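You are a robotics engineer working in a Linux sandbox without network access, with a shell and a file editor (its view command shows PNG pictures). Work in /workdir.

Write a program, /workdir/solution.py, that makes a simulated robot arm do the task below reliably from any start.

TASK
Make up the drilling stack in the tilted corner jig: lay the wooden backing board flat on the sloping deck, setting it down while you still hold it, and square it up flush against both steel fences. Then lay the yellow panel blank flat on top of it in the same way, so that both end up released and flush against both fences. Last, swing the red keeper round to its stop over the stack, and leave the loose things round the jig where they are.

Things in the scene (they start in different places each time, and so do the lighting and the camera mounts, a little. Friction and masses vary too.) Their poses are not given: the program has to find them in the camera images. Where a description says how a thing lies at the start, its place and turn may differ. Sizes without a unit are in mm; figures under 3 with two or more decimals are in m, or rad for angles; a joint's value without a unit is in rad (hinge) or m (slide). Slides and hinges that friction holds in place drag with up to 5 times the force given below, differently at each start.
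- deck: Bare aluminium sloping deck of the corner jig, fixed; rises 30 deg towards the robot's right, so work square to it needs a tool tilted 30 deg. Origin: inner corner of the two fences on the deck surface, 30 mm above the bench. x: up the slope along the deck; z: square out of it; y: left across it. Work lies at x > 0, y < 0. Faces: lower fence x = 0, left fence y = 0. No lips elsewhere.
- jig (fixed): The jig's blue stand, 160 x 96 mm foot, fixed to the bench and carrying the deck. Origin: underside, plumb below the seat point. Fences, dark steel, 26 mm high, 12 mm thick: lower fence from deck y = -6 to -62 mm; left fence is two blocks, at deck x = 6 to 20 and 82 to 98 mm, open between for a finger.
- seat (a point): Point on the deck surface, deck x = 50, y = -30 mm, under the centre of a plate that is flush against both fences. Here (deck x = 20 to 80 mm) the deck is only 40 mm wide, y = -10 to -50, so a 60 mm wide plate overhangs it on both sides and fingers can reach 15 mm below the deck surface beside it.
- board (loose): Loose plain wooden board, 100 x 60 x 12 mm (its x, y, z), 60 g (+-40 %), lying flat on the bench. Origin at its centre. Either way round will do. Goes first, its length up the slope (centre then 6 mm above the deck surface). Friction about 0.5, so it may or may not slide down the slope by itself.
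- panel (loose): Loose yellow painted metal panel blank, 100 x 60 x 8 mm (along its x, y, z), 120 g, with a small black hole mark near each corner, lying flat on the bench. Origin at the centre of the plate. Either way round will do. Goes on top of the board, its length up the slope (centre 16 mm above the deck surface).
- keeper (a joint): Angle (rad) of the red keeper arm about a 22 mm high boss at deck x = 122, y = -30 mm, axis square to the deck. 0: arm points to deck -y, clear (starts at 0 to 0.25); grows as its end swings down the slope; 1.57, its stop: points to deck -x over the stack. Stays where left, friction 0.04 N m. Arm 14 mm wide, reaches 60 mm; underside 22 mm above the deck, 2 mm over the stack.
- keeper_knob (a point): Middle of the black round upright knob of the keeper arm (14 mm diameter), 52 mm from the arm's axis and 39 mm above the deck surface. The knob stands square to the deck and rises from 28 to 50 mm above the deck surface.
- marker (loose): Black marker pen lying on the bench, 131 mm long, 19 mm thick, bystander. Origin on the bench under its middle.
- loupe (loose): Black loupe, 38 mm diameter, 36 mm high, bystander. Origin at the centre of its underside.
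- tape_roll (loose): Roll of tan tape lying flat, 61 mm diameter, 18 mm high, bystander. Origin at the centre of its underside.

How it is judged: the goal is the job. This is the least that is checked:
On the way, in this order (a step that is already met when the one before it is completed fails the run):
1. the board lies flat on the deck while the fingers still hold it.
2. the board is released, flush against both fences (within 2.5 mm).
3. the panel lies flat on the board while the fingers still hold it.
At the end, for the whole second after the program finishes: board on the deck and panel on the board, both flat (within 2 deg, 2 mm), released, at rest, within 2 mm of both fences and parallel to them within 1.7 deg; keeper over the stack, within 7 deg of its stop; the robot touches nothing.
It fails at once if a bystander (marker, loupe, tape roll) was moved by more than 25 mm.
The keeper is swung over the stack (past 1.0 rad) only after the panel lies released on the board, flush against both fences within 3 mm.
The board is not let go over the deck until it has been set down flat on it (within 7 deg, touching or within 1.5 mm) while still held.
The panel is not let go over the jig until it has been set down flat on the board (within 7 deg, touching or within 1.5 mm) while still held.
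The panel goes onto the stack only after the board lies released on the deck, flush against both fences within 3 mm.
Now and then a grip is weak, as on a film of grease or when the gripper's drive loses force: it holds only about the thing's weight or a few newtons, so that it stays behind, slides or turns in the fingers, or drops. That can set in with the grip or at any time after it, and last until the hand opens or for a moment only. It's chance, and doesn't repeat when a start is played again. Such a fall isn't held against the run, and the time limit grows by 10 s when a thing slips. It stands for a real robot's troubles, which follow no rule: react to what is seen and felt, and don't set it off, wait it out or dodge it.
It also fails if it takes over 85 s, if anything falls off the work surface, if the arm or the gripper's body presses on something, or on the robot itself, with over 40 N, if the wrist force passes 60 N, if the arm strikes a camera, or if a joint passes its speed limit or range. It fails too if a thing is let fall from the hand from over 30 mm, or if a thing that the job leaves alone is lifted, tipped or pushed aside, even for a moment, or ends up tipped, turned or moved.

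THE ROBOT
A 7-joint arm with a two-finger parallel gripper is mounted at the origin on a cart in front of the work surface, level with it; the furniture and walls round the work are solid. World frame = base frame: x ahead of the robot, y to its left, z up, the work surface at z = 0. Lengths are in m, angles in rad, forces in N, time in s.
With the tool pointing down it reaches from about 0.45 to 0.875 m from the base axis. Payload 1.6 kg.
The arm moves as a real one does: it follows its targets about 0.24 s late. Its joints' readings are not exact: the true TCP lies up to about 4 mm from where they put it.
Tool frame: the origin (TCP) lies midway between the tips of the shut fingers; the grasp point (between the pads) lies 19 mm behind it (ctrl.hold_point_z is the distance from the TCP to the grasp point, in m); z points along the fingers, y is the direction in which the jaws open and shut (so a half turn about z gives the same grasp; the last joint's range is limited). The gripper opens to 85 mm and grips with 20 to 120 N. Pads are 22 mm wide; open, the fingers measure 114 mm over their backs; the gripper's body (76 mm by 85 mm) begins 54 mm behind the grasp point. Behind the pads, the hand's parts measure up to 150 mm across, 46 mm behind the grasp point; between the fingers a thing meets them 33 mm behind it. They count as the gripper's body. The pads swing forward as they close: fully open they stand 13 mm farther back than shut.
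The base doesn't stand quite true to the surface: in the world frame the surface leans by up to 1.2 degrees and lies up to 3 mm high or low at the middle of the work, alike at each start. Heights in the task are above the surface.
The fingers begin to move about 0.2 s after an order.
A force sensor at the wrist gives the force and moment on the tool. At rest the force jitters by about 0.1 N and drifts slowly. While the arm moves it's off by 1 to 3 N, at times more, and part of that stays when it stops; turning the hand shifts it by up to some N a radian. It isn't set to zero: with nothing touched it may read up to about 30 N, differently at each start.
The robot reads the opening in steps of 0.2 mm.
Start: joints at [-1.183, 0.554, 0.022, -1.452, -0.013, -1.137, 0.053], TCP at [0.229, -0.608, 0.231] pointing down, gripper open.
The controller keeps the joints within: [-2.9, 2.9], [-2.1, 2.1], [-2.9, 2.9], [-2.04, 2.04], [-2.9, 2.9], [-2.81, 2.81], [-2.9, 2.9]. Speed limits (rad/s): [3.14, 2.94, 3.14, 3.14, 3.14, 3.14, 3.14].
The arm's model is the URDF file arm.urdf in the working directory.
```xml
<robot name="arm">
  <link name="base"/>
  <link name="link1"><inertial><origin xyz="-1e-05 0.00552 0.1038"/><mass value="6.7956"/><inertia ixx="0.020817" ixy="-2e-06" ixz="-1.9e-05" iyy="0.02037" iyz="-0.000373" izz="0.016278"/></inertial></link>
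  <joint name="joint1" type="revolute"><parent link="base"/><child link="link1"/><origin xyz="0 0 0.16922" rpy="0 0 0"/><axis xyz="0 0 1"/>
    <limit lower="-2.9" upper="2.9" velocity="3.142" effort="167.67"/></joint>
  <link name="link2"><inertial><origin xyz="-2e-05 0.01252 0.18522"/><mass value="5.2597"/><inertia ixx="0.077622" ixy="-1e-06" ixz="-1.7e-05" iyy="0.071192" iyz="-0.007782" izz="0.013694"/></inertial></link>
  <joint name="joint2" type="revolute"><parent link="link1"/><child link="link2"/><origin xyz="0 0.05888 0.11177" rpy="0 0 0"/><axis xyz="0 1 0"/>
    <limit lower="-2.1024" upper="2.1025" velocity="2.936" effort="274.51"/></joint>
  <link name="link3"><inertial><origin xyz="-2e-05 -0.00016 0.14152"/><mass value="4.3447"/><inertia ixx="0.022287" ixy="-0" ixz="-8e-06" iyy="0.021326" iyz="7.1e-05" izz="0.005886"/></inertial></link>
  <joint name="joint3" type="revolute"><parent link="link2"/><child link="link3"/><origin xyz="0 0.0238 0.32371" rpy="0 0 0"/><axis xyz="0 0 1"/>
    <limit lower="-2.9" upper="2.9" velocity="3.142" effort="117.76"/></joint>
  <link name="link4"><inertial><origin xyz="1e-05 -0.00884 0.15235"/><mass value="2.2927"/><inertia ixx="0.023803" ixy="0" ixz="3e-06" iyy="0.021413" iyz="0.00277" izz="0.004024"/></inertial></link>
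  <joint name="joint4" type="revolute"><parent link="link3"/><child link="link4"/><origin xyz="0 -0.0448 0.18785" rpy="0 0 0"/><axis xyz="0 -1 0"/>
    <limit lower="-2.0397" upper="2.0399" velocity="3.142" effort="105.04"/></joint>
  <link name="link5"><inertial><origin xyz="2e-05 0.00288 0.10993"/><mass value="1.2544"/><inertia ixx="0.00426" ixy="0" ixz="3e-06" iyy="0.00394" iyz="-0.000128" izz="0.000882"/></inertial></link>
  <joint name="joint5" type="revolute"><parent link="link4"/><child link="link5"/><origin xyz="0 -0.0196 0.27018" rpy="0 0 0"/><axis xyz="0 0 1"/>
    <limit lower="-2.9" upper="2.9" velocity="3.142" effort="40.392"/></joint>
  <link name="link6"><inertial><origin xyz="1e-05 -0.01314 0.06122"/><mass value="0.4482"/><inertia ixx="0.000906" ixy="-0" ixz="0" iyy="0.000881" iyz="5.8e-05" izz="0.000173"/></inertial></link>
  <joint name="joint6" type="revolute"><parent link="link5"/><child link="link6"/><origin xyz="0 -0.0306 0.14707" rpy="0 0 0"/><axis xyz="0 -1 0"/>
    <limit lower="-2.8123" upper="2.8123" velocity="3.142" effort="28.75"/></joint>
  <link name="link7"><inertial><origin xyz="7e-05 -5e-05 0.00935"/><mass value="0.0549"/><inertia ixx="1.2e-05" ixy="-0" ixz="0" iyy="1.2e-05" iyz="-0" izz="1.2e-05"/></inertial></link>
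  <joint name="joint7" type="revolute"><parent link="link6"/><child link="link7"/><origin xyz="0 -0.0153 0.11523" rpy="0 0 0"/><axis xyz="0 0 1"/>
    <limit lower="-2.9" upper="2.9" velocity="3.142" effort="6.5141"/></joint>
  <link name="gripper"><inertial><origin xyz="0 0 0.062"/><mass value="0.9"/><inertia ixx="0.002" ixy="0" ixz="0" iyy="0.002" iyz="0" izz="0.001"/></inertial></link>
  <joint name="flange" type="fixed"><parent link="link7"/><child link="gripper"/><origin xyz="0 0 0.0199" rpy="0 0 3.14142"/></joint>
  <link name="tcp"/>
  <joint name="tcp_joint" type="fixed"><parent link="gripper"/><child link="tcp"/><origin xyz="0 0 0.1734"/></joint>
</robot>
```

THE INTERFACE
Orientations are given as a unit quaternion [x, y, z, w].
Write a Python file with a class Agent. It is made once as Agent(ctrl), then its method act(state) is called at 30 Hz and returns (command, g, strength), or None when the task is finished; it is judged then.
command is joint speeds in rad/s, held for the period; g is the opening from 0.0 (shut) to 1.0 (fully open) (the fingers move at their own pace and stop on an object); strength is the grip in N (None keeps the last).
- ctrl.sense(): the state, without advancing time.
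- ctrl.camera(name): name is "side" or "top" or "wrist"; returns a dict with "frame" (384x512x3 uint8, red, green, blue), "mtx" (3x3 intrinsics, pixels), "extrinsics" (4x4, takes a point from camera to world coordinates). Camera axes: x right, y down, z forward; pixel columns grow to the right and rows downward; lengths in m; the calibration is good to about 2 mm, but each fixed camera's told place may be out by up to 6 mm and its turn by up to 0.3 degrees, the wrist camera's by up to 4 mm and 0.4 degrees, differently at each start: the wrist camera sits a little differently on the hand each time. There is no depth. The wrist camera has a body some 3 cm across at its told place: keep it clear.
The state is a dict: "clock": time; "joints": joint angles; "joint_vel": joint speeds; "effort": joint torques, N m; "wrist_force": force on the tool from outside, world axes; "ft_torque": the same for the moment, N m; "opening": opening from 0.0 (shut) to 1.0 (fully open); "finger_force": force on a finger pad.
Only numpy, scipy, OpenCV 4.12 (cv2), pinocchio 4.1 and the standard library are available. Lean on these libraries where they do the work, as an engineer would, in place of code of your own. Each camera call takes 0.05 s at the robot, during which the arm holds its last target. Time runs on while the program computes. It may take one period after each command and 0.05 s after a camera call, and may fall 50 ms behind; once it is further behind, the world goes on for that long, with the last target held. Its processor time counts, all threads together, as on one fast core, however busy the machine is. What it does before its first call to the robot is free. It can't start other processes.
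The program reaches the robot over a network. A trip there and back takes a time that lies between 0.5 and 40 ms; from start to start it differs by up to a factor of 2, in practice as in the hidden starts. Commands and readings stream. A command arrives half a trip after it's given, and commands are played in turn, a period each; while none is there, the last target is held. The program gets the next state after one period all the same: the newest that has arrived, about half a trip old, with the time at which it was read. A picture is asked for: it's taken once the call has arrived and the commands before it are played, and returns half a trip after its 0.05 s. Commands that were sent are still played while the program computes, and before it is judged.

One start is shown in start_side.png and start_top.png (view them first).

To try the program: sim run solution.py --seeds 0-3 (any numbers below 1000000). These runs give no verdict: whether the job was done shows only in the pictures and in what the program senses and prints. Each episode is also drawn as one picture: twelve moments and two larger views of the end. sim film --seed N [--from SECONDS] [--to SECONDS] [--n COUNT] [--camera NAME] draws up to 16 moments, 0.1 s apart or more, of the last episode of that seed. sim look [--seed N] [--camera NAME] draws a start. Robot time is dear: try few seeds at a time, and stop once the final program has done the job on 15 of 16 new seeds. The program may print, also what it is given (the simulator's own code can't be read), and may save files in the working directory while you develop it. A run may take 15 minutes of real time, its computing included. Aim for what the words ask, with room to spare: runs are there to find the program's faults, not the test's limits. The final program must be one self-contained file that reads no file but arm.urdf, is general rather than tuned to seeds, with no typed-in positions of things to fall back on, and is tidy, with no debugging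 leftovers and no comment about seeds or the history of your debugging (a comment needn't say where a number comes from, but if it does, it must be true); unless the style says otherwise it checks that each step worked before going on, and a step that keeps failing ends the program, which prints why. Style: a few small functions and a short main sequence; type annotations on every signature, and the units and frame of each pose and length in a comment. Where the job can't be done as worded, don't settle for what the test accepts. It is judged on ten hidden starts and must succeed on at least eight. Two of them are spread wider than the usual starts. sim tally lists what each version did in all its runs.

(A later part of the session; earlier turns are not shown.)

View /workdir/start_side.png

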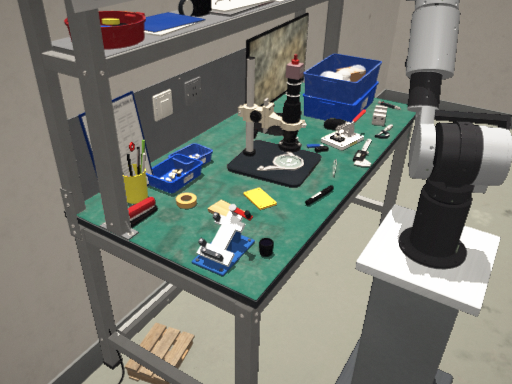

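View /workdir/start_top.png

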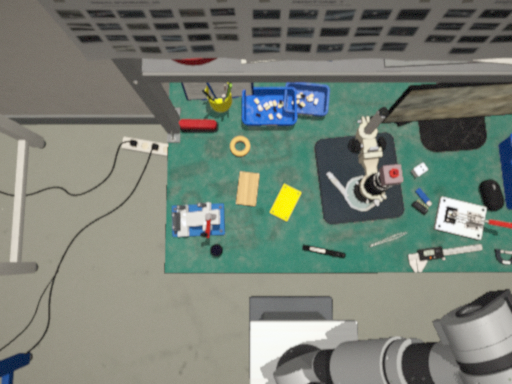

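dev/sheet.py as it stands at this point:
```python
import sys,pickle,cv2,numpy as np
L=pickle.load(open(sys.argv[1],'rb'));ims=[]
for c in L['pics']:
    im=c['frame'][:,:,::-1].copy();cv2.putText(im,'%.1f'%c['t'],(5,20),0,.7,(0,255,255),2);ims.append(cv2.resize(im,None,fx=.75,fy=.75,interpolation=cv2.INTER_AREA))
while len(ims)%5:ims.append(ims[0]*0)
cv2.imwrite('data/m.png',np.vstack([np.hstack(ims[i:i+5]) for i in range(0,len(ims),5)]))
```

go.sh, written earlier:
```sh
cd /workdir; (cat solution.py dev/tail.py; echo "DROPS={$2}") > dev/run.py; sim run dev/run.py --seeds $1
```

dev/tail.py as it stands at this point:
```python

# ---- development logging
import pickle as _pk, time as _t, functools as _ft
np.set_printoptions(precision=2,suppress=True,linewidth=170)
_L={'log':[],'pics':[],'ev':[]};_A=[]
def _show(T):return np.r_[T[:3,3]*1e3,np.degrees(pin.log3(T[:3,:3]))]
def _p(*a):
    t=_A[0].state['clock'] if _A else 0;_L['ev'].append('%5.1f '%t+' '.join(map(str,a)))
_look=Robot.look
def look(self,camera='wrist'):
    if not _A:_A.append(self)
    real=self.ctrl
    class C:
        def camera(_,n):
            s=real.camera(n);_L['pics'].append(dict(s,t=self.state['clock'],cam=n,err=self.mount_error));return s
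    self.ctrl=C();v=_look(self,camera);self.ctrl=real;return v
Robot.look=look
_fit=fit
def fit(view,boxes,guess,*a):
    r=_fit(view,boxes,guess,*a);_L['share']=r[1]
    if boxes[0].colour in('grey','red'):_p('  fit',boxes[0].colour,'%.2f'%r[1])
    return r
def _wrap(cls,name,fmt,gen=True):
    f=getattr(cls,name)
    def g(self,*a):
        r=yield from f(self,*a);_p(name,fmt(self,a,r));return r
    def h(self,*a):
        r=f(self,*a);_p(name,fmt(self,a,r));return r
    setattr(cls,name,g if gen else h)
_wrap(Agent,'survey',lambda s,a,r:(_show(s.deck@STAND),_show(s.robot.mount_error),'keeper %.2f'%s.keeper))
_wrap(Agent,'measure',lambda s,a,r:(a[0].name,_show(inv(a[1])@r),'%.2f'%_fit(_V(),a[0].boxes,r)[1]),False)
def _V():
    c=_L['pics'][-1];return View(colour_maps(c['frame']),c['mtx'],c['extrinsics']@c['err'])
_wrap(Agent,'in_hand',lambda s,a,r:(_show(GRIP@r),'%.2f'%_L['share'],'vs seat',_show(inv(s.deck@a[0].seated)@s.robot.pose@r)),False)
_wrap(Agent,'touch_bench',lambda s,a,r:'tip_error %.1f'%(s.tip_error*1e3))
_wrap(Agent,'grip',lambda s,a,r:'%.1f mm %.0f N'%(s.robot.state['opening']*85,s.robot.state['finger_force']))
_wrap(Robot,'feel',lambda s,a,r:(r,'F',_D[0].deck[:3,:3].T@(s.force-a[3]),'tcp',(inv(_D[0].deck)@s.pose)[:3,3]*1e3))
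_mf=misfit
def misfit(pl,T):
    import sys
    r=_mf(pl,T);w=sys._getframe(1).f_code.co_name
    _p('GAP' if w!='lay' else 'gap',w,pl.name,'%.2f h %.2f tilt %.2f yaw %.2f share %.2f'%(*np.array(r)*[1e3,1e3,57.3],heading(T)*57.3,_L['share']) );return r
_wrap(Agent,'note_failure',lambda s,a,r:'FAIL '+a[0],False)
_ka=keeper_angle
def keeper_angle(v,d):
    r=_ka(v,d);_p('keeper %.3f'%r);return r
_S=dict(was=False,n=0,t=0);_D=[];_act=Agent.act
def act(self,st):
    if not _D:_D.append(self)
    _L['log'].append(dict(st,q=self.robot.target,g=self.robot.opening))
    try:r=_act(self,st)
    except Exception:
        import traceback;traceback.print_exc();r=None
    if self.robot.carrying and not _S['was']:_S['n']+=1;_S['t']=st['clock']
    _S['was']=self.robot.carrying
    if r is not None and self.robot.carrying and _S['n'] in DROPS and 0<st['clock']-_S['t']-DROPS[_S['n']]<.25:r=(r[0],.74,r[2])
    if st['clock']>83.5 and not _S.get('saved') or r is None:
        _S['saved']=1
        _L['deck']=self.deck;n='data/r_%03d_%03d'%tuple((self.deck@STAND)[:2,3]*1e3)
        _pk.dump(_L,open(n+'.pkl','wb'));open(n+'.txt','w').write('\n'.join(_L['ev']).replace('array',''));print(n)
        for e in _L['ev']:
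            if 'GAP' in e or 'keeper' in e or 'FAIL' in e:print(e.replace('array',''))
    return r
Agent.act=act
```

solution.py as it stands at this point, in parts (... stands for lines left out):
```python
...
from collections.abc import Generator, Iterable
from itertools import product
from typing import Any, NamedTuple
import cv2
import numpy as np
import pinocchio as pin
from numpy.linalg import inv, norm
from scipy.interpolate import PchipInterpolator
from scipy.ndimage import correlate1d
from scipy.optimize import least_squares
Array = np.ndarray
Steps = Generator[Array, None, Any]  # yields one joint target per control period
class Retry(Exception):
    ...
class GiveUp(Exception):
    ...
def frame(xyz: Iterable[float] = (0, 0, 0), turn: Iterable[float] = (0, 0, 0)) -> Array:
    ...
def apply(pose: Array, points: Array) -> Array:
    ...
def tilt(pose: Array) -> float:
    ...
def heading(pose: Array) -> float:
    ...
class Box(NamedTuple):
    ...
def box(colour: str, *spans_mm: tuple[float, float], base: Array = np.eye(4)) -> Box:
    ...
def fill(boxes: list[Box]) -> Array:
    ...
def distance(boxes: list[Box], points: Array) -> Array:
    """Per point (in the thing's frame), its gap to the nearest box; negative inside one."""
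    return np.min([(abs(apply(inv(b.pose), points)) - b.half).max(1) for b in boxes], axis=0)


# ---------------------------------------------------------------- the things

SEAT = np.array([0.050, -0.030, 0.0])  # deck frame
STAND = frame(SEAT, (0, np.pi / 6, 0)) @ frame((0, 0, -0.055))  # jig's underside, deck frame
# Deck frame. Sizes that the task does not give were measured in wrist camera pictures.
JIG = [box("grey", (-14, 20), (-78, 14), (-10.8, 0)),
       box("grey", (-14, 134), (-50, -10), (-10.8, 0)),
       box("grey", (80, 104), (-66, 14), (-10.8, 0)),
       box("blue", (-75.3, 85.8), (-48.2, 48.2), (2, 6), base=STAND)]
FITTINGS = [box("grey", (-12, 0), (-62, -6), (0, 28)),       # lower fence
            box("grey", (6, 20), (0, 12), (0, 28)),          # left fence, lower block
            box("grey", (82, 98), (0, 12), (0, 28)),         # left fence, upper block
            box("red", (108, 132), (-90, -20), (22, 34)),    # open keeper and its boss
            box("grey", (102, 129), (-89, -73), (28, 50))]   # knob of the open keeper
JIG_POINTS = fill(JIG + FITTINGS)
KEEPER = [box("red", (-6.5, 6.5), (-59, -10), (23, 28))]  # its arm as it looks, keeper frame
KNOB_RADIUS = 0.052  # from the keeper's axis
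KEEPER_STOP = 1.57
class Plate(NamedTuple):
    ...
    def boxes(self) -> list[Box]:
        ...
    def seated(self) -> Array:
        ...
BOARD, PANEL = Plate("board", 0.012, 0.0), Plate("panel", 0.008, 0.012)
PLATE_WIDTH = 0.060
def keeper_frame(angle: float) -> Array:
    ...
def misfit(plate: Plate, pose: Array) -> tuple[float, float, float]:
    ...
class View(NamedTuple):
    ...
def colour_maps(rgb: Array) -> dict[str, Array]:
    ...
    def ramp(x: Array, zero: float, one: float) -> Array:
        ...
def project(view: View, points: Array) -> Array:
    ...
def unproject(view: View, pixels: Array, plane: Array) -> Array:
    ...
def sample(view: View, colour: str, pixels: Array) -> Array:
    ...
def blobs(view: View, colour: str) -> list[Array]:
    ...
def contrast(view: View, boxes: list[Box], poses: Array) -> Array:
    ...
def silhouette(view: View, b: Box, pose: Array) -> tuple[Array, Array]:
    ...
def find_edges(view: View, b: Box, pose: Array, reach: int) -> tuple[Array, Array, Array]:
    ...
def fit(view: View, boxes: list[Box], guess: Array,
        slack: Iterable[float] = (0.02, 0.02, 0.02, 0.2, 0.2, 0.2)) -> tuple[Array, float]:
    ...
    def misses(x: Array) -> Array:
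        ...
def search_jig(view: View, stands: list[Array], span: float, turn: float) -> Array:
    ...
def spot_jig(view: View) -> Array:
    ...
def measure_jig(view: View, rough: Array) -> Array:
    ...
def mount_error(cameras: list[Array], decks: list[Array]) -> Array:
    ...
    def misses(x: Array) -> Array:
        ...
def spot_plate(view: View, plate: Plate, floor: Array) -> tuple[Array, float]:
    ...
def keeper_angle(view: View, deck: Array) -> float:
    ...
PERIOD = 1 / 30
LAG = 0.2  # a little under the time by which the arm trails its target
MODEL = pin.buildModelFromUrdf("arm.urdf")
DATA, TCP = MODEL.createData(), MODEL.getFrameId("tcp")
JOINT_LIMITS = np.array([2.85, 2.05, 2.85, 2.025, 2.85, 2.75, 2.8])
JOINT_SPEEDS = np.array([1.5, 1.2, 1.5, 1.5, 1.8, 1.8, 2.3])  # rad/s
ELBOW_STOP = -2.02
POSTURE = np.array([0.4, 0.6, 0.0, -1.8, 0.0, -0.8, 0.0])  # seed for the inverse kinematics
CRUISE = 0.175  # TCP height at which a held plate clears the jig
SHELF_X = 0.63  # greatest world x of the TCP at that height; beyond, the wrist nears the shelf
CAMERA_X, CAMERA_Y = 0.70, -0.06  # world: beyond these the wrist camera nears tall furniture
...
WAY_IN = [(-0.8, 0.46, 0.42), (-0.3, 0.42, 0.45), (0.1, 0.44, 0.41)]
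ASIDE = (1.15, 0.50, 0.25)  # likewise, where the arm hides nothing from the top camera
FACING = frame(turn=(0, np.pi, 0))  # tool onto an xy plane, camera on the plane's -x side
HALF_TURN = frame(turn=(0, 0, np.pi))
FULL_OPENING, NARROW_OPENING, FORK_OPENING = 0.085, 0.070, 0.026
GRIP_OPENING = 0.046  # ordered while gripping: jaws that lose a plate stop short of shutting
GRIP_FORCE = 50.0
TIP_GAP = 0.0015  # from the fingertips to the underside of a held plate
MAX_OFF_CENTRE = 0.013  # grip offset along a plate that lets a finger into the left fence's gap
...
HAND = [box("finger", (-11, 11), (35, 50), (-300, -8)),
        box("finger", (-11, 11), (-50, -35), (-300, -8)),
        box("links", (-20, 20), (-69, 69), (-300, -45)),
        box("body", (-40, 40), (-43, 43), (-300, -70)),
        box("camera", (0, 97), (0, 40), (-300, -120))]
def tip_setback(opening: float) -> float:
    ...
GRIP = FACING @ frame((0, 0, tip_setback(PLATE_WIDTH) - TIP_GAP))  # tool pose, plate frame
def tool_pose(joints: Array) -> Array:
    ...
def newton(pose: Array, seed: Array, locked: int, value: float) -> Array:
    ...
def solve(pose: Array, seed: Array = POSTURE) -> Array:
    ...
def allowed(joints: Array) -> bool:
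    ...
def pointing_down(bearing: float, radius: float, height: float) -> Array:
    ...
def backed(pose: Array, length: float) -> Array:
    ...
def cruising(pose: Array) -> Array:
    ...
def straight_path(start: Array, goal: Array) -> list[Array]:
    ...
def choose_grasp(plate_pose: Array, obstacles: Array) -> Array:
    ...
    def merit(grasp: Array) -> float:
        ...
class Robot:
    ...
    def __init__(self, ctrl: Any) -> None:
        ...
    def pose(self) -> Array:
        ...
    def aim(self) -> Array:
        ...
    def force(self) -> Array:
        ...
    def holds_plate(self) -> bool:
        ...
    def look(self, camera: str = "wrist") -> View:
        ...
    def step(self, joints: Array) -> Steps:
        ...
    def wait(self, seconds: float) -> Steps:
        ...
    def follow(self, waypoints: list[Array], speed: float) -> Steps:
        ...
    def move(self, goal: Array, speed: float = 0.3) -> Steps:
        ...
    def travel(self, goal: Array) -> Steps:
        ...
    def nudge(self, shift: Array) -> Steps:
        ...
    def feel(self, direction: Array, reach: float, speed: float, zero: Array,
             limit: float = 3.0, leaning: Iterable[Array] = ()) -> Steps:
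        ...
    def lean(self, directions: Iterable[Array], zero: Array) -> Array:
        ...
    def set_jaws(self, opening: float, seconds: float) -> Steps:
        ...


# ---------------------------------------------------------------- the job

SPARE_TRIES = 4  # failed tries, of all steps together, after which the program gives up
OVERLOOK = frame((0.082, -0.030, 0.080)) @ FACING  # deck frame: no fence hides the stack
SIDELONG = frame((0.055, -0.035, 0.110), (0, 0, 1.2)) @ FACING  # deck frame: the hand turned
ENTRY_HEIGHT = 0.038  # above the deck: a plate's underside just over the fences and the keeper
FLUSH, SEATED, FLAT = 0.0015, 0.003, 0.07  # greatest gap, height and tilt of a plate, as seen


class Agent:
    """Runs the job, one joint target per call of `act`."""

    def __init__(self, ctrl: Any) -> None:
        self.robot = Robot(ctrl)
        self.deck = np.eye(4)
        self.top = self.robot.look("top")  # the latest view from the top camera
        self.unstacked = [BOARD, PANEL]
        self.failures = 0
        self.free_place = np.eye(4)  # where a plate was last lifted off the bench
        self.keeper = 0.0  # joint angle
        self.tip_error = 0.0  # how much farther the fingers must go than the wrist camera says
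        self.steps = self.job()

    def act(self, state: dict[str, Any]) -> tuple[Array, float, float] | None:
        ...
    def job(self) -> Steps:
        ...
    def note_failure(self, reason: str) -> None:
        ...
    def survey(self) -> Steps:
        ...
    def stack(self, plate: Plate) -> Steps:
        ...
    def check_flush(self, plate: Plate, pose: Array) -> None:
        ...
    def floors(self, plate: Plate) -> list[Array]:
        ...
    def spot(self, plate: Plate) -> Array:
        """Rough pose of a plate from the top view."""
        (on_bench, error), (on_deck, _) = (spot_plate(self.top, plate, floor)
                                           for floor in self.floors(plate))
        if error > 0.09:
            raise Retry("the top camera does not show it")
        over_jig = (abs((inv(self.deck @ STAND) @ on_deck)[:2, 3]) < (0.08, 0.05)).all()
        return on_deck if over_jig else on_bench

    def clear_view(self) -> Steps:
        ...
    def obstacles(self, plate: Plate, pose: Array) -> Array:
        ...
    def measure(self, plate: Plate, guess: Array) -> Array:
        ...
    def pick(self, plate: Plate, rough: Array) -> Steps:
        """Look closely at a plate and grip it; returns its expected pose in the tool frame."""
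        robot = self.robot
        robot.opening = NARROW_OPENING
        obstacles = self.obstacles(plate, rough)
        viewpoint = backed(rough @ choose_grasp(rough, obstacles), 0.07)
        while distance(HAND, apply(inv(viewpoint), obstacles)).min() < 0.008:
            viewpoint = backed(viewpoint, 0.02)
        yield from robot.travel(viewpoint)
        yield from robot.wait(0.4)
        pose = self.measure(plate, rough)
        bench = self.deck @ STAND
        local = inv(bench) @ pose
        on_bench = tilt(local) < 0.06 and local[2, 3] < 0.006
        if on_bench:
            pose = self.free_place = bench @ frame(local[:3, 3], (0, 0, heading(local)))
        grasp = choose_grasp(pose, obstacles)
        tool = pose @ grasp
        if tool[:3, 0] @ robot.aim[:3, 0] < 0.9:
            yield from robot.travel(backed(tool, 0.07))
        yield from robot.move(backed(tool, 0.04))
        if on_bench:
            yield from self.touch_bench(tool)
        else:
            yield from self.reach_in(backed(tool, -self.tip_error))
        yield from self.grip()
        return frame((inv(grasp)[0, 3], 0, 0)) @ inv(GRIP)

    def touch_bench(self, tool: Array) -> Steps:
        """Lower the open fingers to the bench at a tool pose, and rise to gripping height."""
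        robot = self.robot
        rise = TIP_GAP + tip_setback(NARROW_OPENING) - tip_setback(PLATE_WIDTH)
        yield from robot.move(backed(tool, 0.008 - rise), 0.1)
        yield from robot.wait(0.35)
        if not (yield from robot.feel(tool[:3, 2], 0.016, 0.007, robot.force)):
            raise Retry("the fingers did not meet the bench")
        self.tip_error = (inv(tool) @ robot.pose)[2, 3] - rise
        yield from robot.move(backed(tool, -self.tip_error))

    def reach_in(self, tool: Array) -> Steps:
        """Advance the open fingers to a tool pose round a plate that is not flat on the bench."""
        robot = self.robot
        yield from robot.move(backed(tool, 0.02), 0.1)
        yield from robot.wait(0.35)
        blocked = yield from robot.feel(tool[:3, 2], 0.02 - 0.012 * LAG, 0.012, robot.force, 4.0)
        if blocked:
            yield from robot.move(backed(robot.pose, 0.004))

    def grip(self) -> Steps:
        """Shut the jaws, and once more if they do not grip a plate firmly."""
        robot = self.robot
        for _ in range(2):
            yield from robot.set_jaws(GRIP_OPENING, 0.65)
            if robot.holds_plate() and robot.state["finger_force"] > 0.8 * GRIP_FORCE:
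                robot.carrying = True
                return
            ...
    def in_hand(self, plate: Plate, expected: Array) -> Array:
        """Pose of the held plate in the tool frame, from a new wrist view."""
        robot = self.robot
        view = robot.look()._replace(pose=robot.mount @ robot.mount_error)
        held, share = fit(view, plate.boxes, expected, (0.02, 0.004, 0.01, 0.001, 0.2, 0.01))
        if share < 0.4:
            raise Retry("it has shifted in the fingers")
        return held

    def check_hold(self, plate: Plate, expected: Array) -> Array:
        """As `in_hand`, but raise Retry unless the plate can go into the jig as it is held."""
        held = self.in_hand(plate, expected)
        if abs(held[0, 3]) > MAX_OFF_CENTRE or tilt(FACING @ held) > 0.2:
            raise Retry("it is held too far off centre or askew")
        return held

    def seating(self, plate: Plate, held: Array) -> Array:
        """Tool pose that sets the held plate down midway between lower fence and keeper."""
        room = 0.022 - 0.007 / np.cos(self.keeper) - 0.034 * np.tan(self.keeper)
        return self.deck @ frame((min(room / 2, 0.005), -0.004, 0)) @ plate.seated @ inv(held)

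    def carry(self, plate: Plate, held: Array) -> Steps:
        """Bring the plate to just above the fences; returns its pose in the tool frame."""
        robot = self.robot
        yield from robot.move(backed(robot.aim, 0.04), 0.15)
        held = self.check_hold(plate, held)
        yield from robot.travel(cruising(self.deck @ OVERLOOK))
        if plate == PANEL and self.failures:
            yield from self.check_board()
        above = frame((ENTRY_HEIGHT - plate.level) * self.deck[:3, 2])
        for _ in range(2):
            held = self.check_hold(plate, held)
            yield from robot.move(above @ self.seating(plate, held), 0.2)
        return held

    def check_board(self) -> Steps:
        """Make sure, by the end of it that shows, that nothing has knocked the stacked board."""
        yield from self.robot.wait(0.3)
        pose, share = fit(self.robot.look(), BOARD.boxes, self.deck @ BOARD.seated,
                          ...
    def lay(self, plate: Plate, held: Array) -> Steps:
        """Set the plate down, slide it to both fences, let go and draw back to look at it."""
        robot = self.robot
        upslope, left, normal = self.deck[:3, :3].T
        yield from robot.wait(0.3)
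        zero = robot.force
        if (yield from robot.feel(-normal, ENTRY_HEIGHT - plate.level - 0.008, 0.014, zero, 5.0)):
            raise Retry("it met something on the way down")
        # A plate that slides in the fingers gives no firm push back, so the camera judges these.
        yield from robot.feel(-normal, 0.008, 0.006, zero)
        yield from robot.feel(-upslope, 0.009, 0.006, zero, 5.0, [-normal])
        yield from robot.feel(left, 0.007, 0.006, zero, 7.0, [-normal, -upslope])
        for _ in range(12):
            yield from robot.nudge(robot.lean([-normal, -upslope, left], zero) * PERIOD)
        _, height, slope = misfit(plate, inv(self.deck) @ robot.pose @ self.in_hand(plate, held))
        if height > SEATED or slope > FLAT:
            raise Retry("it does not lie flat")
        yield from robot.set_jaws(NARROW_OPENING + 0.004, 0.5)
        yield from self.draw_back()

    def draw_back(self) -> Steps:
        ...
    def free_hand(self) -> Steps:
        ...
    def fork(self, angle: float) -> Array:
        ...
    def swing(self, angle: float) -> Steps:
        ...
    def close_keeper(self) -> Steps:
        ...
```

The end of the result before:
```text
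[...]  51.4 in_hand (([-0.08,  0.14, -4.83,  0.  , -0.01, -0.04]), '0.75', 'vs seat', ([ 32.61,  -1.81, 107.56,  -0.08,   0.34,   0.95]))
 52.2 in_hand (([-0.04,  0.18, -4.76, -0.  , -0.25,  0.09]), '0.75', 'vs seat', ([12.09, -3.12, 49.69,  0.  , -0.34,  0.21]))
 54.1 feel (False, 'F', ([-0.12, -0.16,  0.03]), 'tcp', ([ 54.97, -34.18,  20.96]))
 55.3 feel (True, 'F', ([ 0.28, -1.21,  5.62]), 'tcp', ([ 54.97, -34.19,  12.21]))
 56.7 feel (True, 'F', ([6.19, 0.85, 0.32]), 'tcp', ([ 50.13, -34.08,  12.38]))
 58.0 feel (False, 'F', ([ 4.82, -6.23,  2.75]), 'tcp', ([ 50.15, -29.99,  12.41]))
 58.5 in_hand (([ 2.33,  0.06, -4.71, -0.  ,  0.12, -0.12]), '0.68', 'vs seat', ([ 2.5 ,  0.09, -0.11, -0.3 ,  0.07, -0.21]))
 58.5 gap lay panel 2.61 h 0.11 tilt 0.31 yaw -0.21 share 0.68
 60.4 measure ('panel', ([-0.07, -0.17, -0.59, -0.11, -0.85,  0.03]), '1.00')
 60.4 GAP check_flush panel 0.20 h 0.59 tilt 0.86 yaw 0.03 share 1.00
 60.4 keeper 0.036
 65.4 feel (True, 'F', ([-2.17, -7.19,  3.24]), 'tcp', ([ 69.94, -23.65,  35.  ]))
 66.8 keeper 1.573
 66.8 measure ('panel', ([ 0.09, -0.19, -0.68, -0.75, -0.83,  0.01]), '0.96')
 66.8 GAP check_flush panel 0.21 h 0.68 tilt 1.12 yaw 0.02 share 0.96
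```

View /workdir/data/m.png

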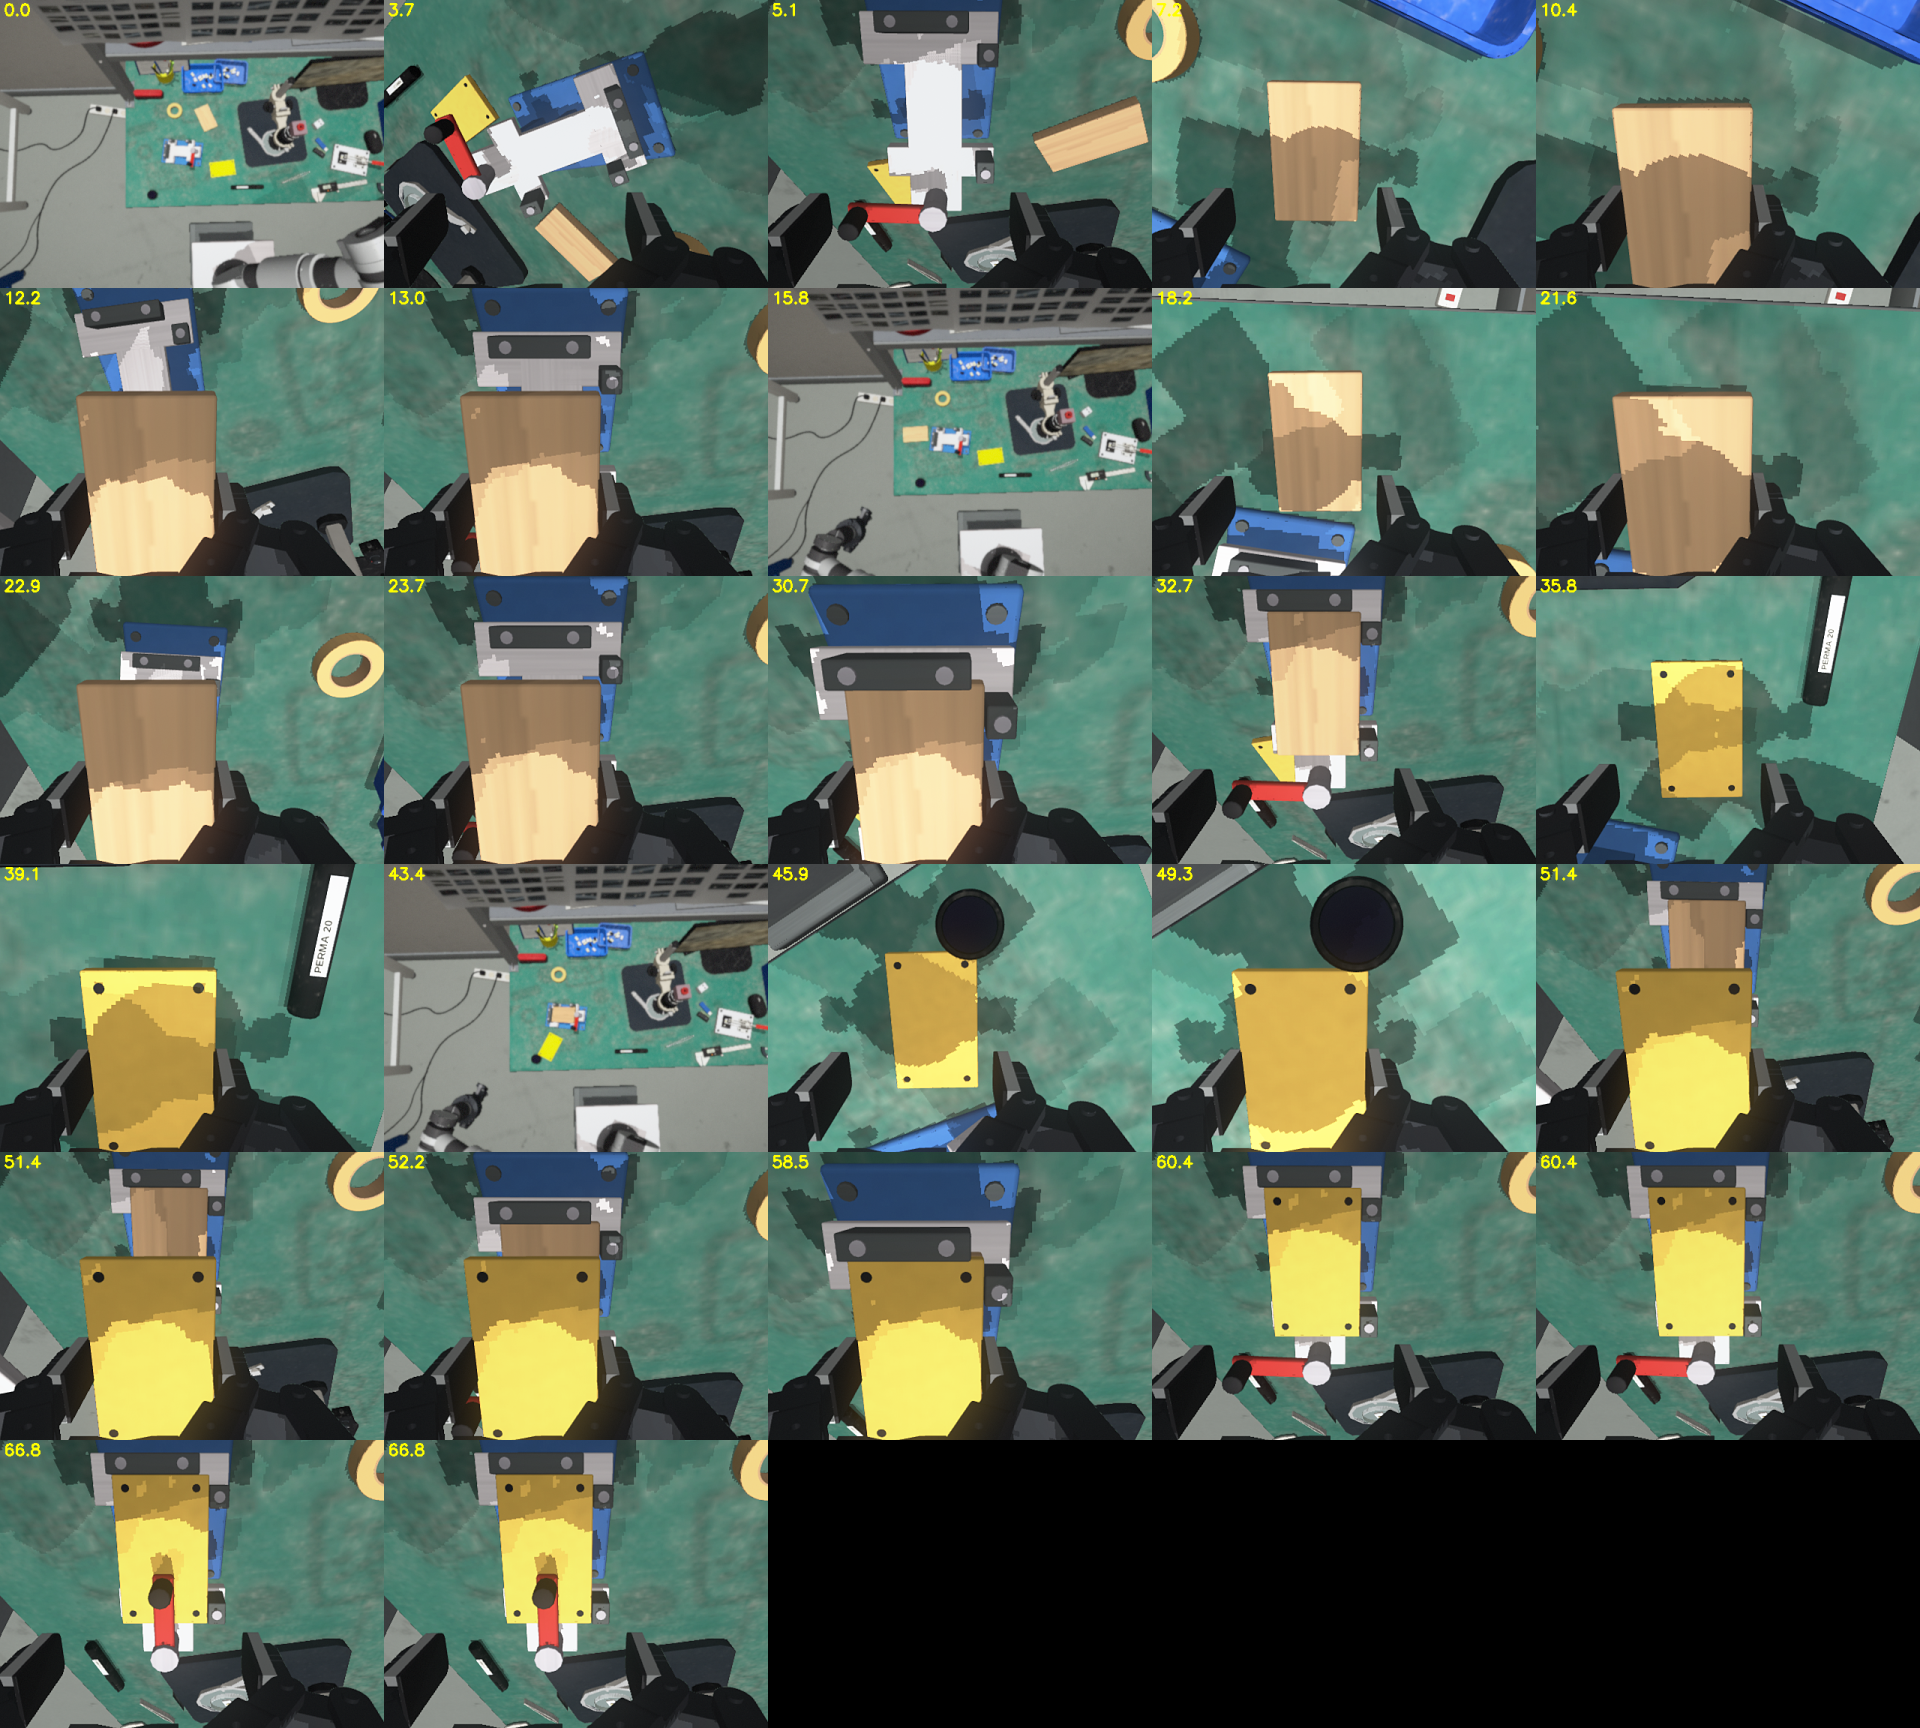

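```bash
cd /workdir; python3 - <<'E'
exec(open('dev/ed.py').read())
rep("""        self.tip_error = 0.0  # how much farther the fingers must go than the wrist camera says
""","")
rep("self.reach_in(backed(tool, -self.tip_error))","self.reach_in(tool)")
a=s.index("    def touch_bench(");b=s.index("    def reach_in(")
s=s[:a]+'''    def touch_bench(self, tool: Array) -> Steps:
        """Lower the open fingers to the bench at a tool pose, and rise to gripping height."""
        robot = self.robot
        rise = TIP_GAP + tip_setback(NARROW_OPENING) - tip_setback(PLATE_WIDTH)
        yield from robot.move(backed(tool, self.depth_doubt - rise), 0.1)
        yield from robot.wait(0.35)
        if not (yield from robot.feel(tool[:3, 2], 2 * self.depth_doubt, 0.007, robot.force)):
            raise Retry("the fingers did not meet the bench")
        farther = (inv(tool) @ robot.pose)[2, 3] - rise
        if abs(farther) > self.depth_doubt - 0.001:
            raise Retry("the fingers met something other than the bench")
        self.correct_depth(farther)
        yield from robot.move(backed(tool, -farther))

    def correct_depth(self, farther: float) -> None:
        """Allow for things lying `farther` along the fingers than the wrist camera showed."""
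        robot = self.robot
        robot.mount_error = frame(farther * robot.mount[2, :3]) @ robot.mount_error
        shift = frame(-farther * self.deck[:3, 2])  # the jig was measured square to its deck
        self.deck, self.top = shift @ self.deck, self.top._replace(pose=shift @ self.top.pose)
        self.depth_doubt = 0.006

'''+s[b:]
rep("""        self.keeper = 0.0  # joint angle
""","""        self.depth_doubt = 0.011  # greatest error of the wrist camera's heights, until touched
        self.keeper = 0.0  # joint angle
""")
rep("""        above = frame((ENTRY_HEIGHT - plate.level) * self.deck[:3, 2])
        for _ in range(2):
            held = self.check_hold(plate, held)
            yield from robot.move(above @ self.seating(plate, held), 0.2)
        return held
""","""        held = self.check_hold(plate, held)
        for height, speed in ((OVER_FENCES, 0.25), (WITHIN_FENCES, 0.06)):
            above = frame((height - plate.level) * self.deck[:3, 2])
            yield from robot.move(above @ self.seating(plate, held), speed)
        yield from robot.wait(0.35)
        if tilt(inv(held) @ self.check_hold(plate, held)) > FLAT:
            raise Retry("it turned in the fingers on the way into the jig")
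        return held
""")
rep("Bring the plate to just above the fences;","Bring the plate in between the fences;")
rep("""        yield from robot.wait(0.3)
        zero = robot.force
        if (yield from robot.feel(-normal, ENTRY_HEIGHT""","""        zero = robot.force
        if (yield from robot.feel(-normal, WITHIN_FENCES""")
rep("ENTRY_HEIGHT = 0.038  # above the deck: a plate's underside just over the fences and the keeper","OVER_FENCES, WITHIN_FENCES = 0.038, 0.021  # heights of a plate's underside above the deck")
rep("robot.feel(left, 0.007,","robot.feel(left, 0.008,")
rep("if share < 0.4:\n","if share < 0.35:\n")
save()
t=open('dev/tail.py').read()
t=t.replace("_wrap(Agent,'touch_bench',lambda s,a,r:'tip_error %.1f'%(s.tip_error*1e3))","_wrap(Agent,'correct_depth',lambda s,a,r:'%.1f'%(a[0]*1e3),False)")
t=t.replace("""    if r is not None and self.robot.carrying and _S['n'] in DROPS and 0<st['clock']-_S['t']-DROPS[_S['n']]<.25:r=(r[0],.74,r[2])
""","""    if r is not None and self.robot.carrying and _S['n'] in DROPS:
        d=DROPS[_S['n']];w=(inv(self.deck)@self.robot.pose)[:3,3]
        if d<0 and norm(w[:2]-SEAT[:2])<.02 and w[2]<-d/1000:DROPS[_S['n']]=d=st['clock']-_S['t']-.01
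        if d>=0 and 0<st['clock']-_S['t']-d<.25:r=(r[0],.74,r[2])
""")
open('dev/tail.py','w').write(t)
E
sh dev/go.sh 5 "1:-48,3:-42"; grep -v "fit " $(ls -t data/r_*.txt | head -1); python3 dev/sheet.py $(ls -t data/r_*.pkl | head -1)
```

View /workdir/data/m.png

```text
seed 5: ran (37.22 s, 0.15 s of it while the program computed)
  peaks (forces smoothed over 0.04 s; joint_speed as a share of its limit): {'wrist_N': 15.53, 'joint_speed': 0.62}
  printed:
    Trying again: board: it slipped out of the fingers.
    Trying again: board: the wrist camera does not show it clearly.
    Trying again: board: the wrist camera does not show it clearly.
    Trying again: board: the wrist camera does not show it clearly.
    Stopped: too many failed tries; the last: board: the wrist camera does not show it clearly
    data/r_458_271
      5.1 keeper 0.007
      5.1 survey (([458.36, 269.56,   0.99,   0.08,  -0.45, -92.42]), ([ 0.  ,  0.31,  0.09, -0.48, -0.05, -0.02]), 'keeper 0.01')
     15.3 note_failure FAIL board: it slipped out of the fingers
     20.2 note_failure FAIL board: the wrist camera does not show it clearly
     25.7 note_failure FAIL board: the wrist camera does not show it clearly
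     31.2 note_failure FAIL board: the wrist camera does not show it clearly
seed 5 drawn, picture: /workdir/pics/film_10_5.png
1 run
  5.1 keeper 0.007
  5.1 survey (([458.36, 269.56,   0.99,   0.08,  -0.45, -92.42]), ([ 0.  ,  0.31,  0.09, -0.48, -0.05, -0.02]), 'keeper 0.01')
  7.5 measure ('board', ([ 0.05,  0.91, -2.25,  0.73, -0.31, -0.05]), '1.00')
 10.2 feel (True, 'F', ([ 6.98, -1.25, 13.25]), 'tcp', ([ 215.09,   38.23, -167.29]))
 10.2 correct_depth -3.5
 11.0 grip 58.3 mm 54 N
 11.4 in_hand (([-0.75,  0.45,  0.98, -0.01, -0.16,  0.1 ]), '0.88', 'vs seat', ([ 179.32,   68.79, -145.99,  -12.91,   27.94,  -47.76]))
 13.7 in_hand (([-0.53,  0.33,  0.55, -0.  ,  0.16, -0.09]), '0.90', 'vs seat', ([ 47.06,   5.22, 110.07,  -1.02,   2.36,  -3.63]))
 15.3 note_failure FAIL board: it slipped out of the fingers
 20.2 note_failure FAIL board: the wrist camera does not show it clearly
 25.7 note_failure FAIL board: the wrist camera does not show it clearly
 31.2 note_failure FAIL board: the wrist camera does not show it clearly
```

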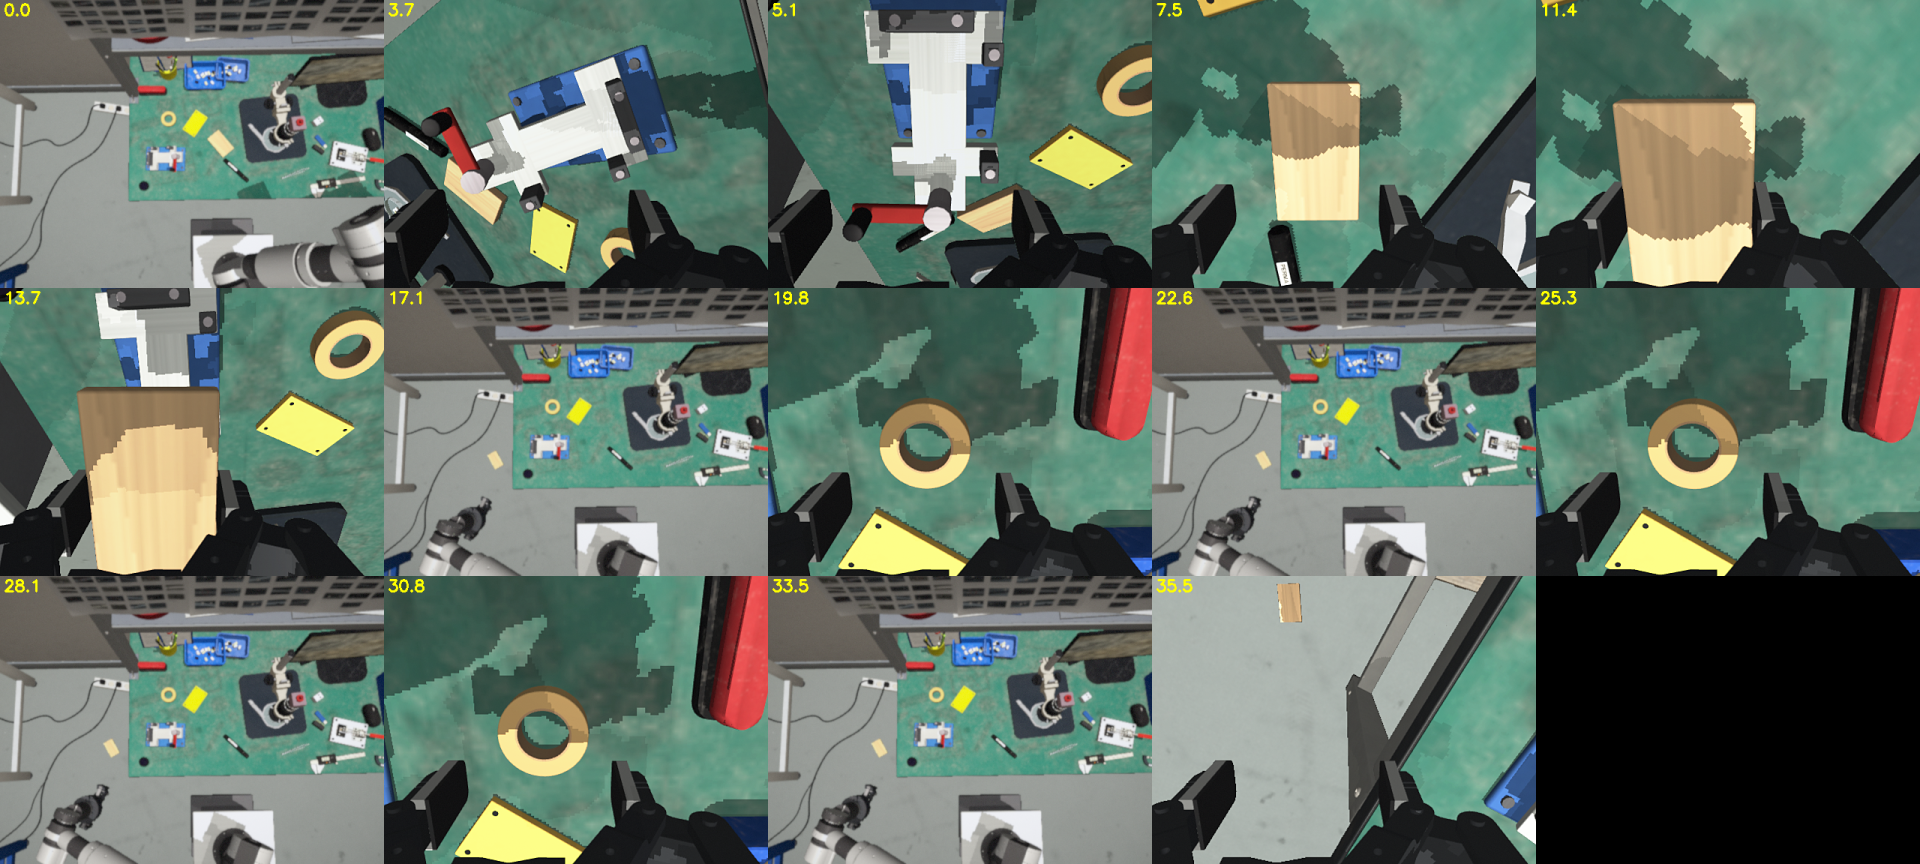

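```bash
cd /workdir; python3 - <<'E'
exec(open('dev/ed.py').read())
a=s.index("    def seating(");b=s.index("    def lay(")
s=s[:a]+'''    def entry(self, height: float, pitch: float) -> Array:
        """A plate's pose on its way in: lower end `height` over the deck, upper end pitched up.

        The lower end comes down plumb behind the lower fence, which would catch the plate if
        it slipped, and ends up so that the plate is midway between that fence and the keeper.
        """
        room = 0.022 - 0.007 / np.cos(self.keeper) - 0.034 * np.tan(self.keeper)
        upslope = min(room / 2, 0.005) + (height - WITHIN_FENCES) * np.tan(SLOPE)
        return self.deck @ frame((upslope, -0.004, height), (0, -pitch, 0)) @ frame(SEAT)

    def carry(self, plate: Plate, held: Array) -> Steps:
        """Bring the plate in between the fences; returns its pose in the tool frame."""
        robot = self.robot
        yield from robot.move(backed(robot.aim, 0.04), 0.15)
        held = self.check_hold(plate, held)
        if plate == PANEL and self.failures:
            yield from self.check_board()
        yield from robot.travel(self.entry(OVER_JIG, NOSE_DOWN) @ inv(held))
        held = self.check_hold(plate, held)
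        yield from robot.move(self.entry(WITHIN_FENCES, NOSE_DOWN) @ inv(held), 0.2)
        yield from robot.move(self.entry(WITHIN_FENCES, 0) @ inv(held), 0.04)
        yield from robot.wait(0.4)
        if tilt(inv(held) @ self.check_hold(plate, held)) > FLAT:
            raise Retry("it turned in the fingers on the way into the jig")
        return held

    def check_board(self) -> Steps:
        """Make sure, by the end that shows past the held panel, that the board is still flush."""
        robot = self.robot
        yield from robot.travel(cruising(self.deck @ OVERLOOK))
        yield from robot.wait(0.3)
        pose, share = fit(robot.look(), BOARD.boxes, self.deck @ BOARD.seated,
                          (0.01, 0.01, 0, 0, 0, 0.1))
        if share < 0.1 or misfit(BOARD, inv(self.deck) @ pose)[0] > FLUSH:
            self.unstacked.insert(0, BOARD)
            raise Retry("the board has been knocked")

'''+s[b:]
rep("OVER_FENCES, WITHIN_FENCES = 0.038, 0.021  # heights of a plate's underside above the deck",
"OVER_JIG, WITHIN_FENCES = 0.110, 0.020  # heights of a plate's lower end above the deck\nNOSE_DOWN = 0.22  # pitch against the deck that keeps its upper end over the keeper meanwhile")
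rep("STAND = frame(SEAT, (0, np.pi / 6, 0))","SLOPE = np.pi / 6\nSTAND = frame(SEAT, (0, SLOPE, 0))")
rep("if error > 0.09:","if error > 0.055:")
rep("""        (on_bench, error), (on_deck, _) = (spot_plate(self.top, plate, floor)
                                           for floor in self.floors(plate))
        if error > 0.055:""","""        (on_bench, bench_error), (on_deck, deck_error) = (
            spot_plate(self.top, plate, floor) for floor in self.floors(plate))
        if min(bench_error, deck_error) > 0.055:""")
save()
E
cat > dev/reach.py <<'E'
import sys;sys.path.insert(0,'.')
from solution import *
np.set_printoptions(precision=2,suppress=True,linewidth=190)
a=Agent.__new__(Agent);a.keeper=.2
for x,y,t in product((.35,.38,.42,.47,.55,.63),(.12,.17,.25,.34),(-120,-105,-90,-72,-60)):
    a.deck=frame((x,y,0),(0,0,np.radians(t)))@inv(STAND)
    P=dict(sc=cruising(a.deck@SIDELONG),s=a.deck@SIDELONG,o=a.deck@OVERLOOK,oc=cruising(a.deck@OVERLOOK),h=a.entry(OVER_JIG,NOSE_DOWN)@GRIP,n=a.entry(WITHIN_FENCES,NOSE_DOWN)@GRIP,f=a.entry(WITHIN_FENCES,0)@GRIP,seat=a.deck@BOARD.seated@GRIP,o2=a.deck@OVERLOOK,k00=backed(a.fork(0),.04),k0=a.fork(0),k05=a.fork(.5),k1=a.fork(1),k2=a.fork(1.7),o3=a.deck@OVERLOOK,aside=pointing_down(*ASIDE))
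    bad=[];q=None;j=0;m=0
    for n,T in P.items():
        if not allowed(solve(T)):bad.append(n);q=None;continue
        if q is not None:
            p=np.array([q]+straight_path(q,T))
            if not allowed(p):bad.append('>'+n)
            else:j=max(j,abs(np.diff(p,axis=0)).max());m=max(m,p[:,2].max())
        q=solve(T)
    if bad or j>.25 or m>.05:print(x,y,t,'r %.2f'%np.hypot(x,y),bad,'jump %.2f q3max %.2f'%(j,m))
E
python3 dev/reach.py
```

```text
0.35 0.12 -90 r 0.37 ['k00', 'k0', 'k05'] jump 0.14 q3max 0.00
0.35 0.12 -72 r 0.37 ['f', 'seat', 'k00', 'k0', 'k05', 'k1'] jump 0.25 q3max 0.00
0.35 0.12 -60 r 0.37 ['sc', 's', 'o', 'oc', 'h', 'n', 'f', 'seat', 'o2', 'k00', 'k0', 'k05', 'k1', 'k2', 'o3'] jump 0.00 q3max 0.00
0.35 0.17 -72 r 0.39 ['k00', 'k0', 'k05'] jump 0.15 q3max 0.00
0.35 0.17 -60 r 0.39 ['k00', 'k0', 'k05', 'k1'] jump 0.24 q3max 0.00
0.35 0.25 -60 r 0.43 ['k0'] jump 0.19 q3max 0.00
0.38 0.12 -90 r 0.40 ['k0'] jump 0.19 q3max 0.00
0.38 0.12 -72 r 0.40 ['k00', 'k0', 'k05', 'k1'] jump 0.18 q3max 0.00
0.38 0.12 -60 r 0.40 ['sc', 's', 'f', 'seat', 'k00', 'k0', 'k05', 'k1'] jump 0.30 q3max 0.00
0.38 0.17 -72 r 0.42 ['k00', 'k0'] jump 0.12 q3max 0.00
0.38 0.17 -60 r 0.42 ['k00', 'k0', 'k05', 'k1'] jump 0.19 q3max 0.00
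0.38 0.25 -60 r 0.45 ['k0'] jump 0.17 q3max 0.00
0.42 0.12 -72 r 0.44 ['k00', 'k05'] jump 0.13 q3max 0.00
0.42 0.12 -60 r 0.44 ['k00', 'k0', 'k05', 'k1'] jump 0.21 q3max 0.00
0.42 0.17 -72 r 0.45 ['k0'] jump 0.17 q3max 0.00
0.42 0.17 -60 r 0.45 ['k00', 'k05'] jump 0.14 q3max 0.00
0.47 0.12 -60 r 0.49 ['k00', 'k0', 'k05'] jump 0.13 q3max 0.00
0.47 0.17 -60 r 0.50 ['k0'] jump 0.16 q3max 0.00
```

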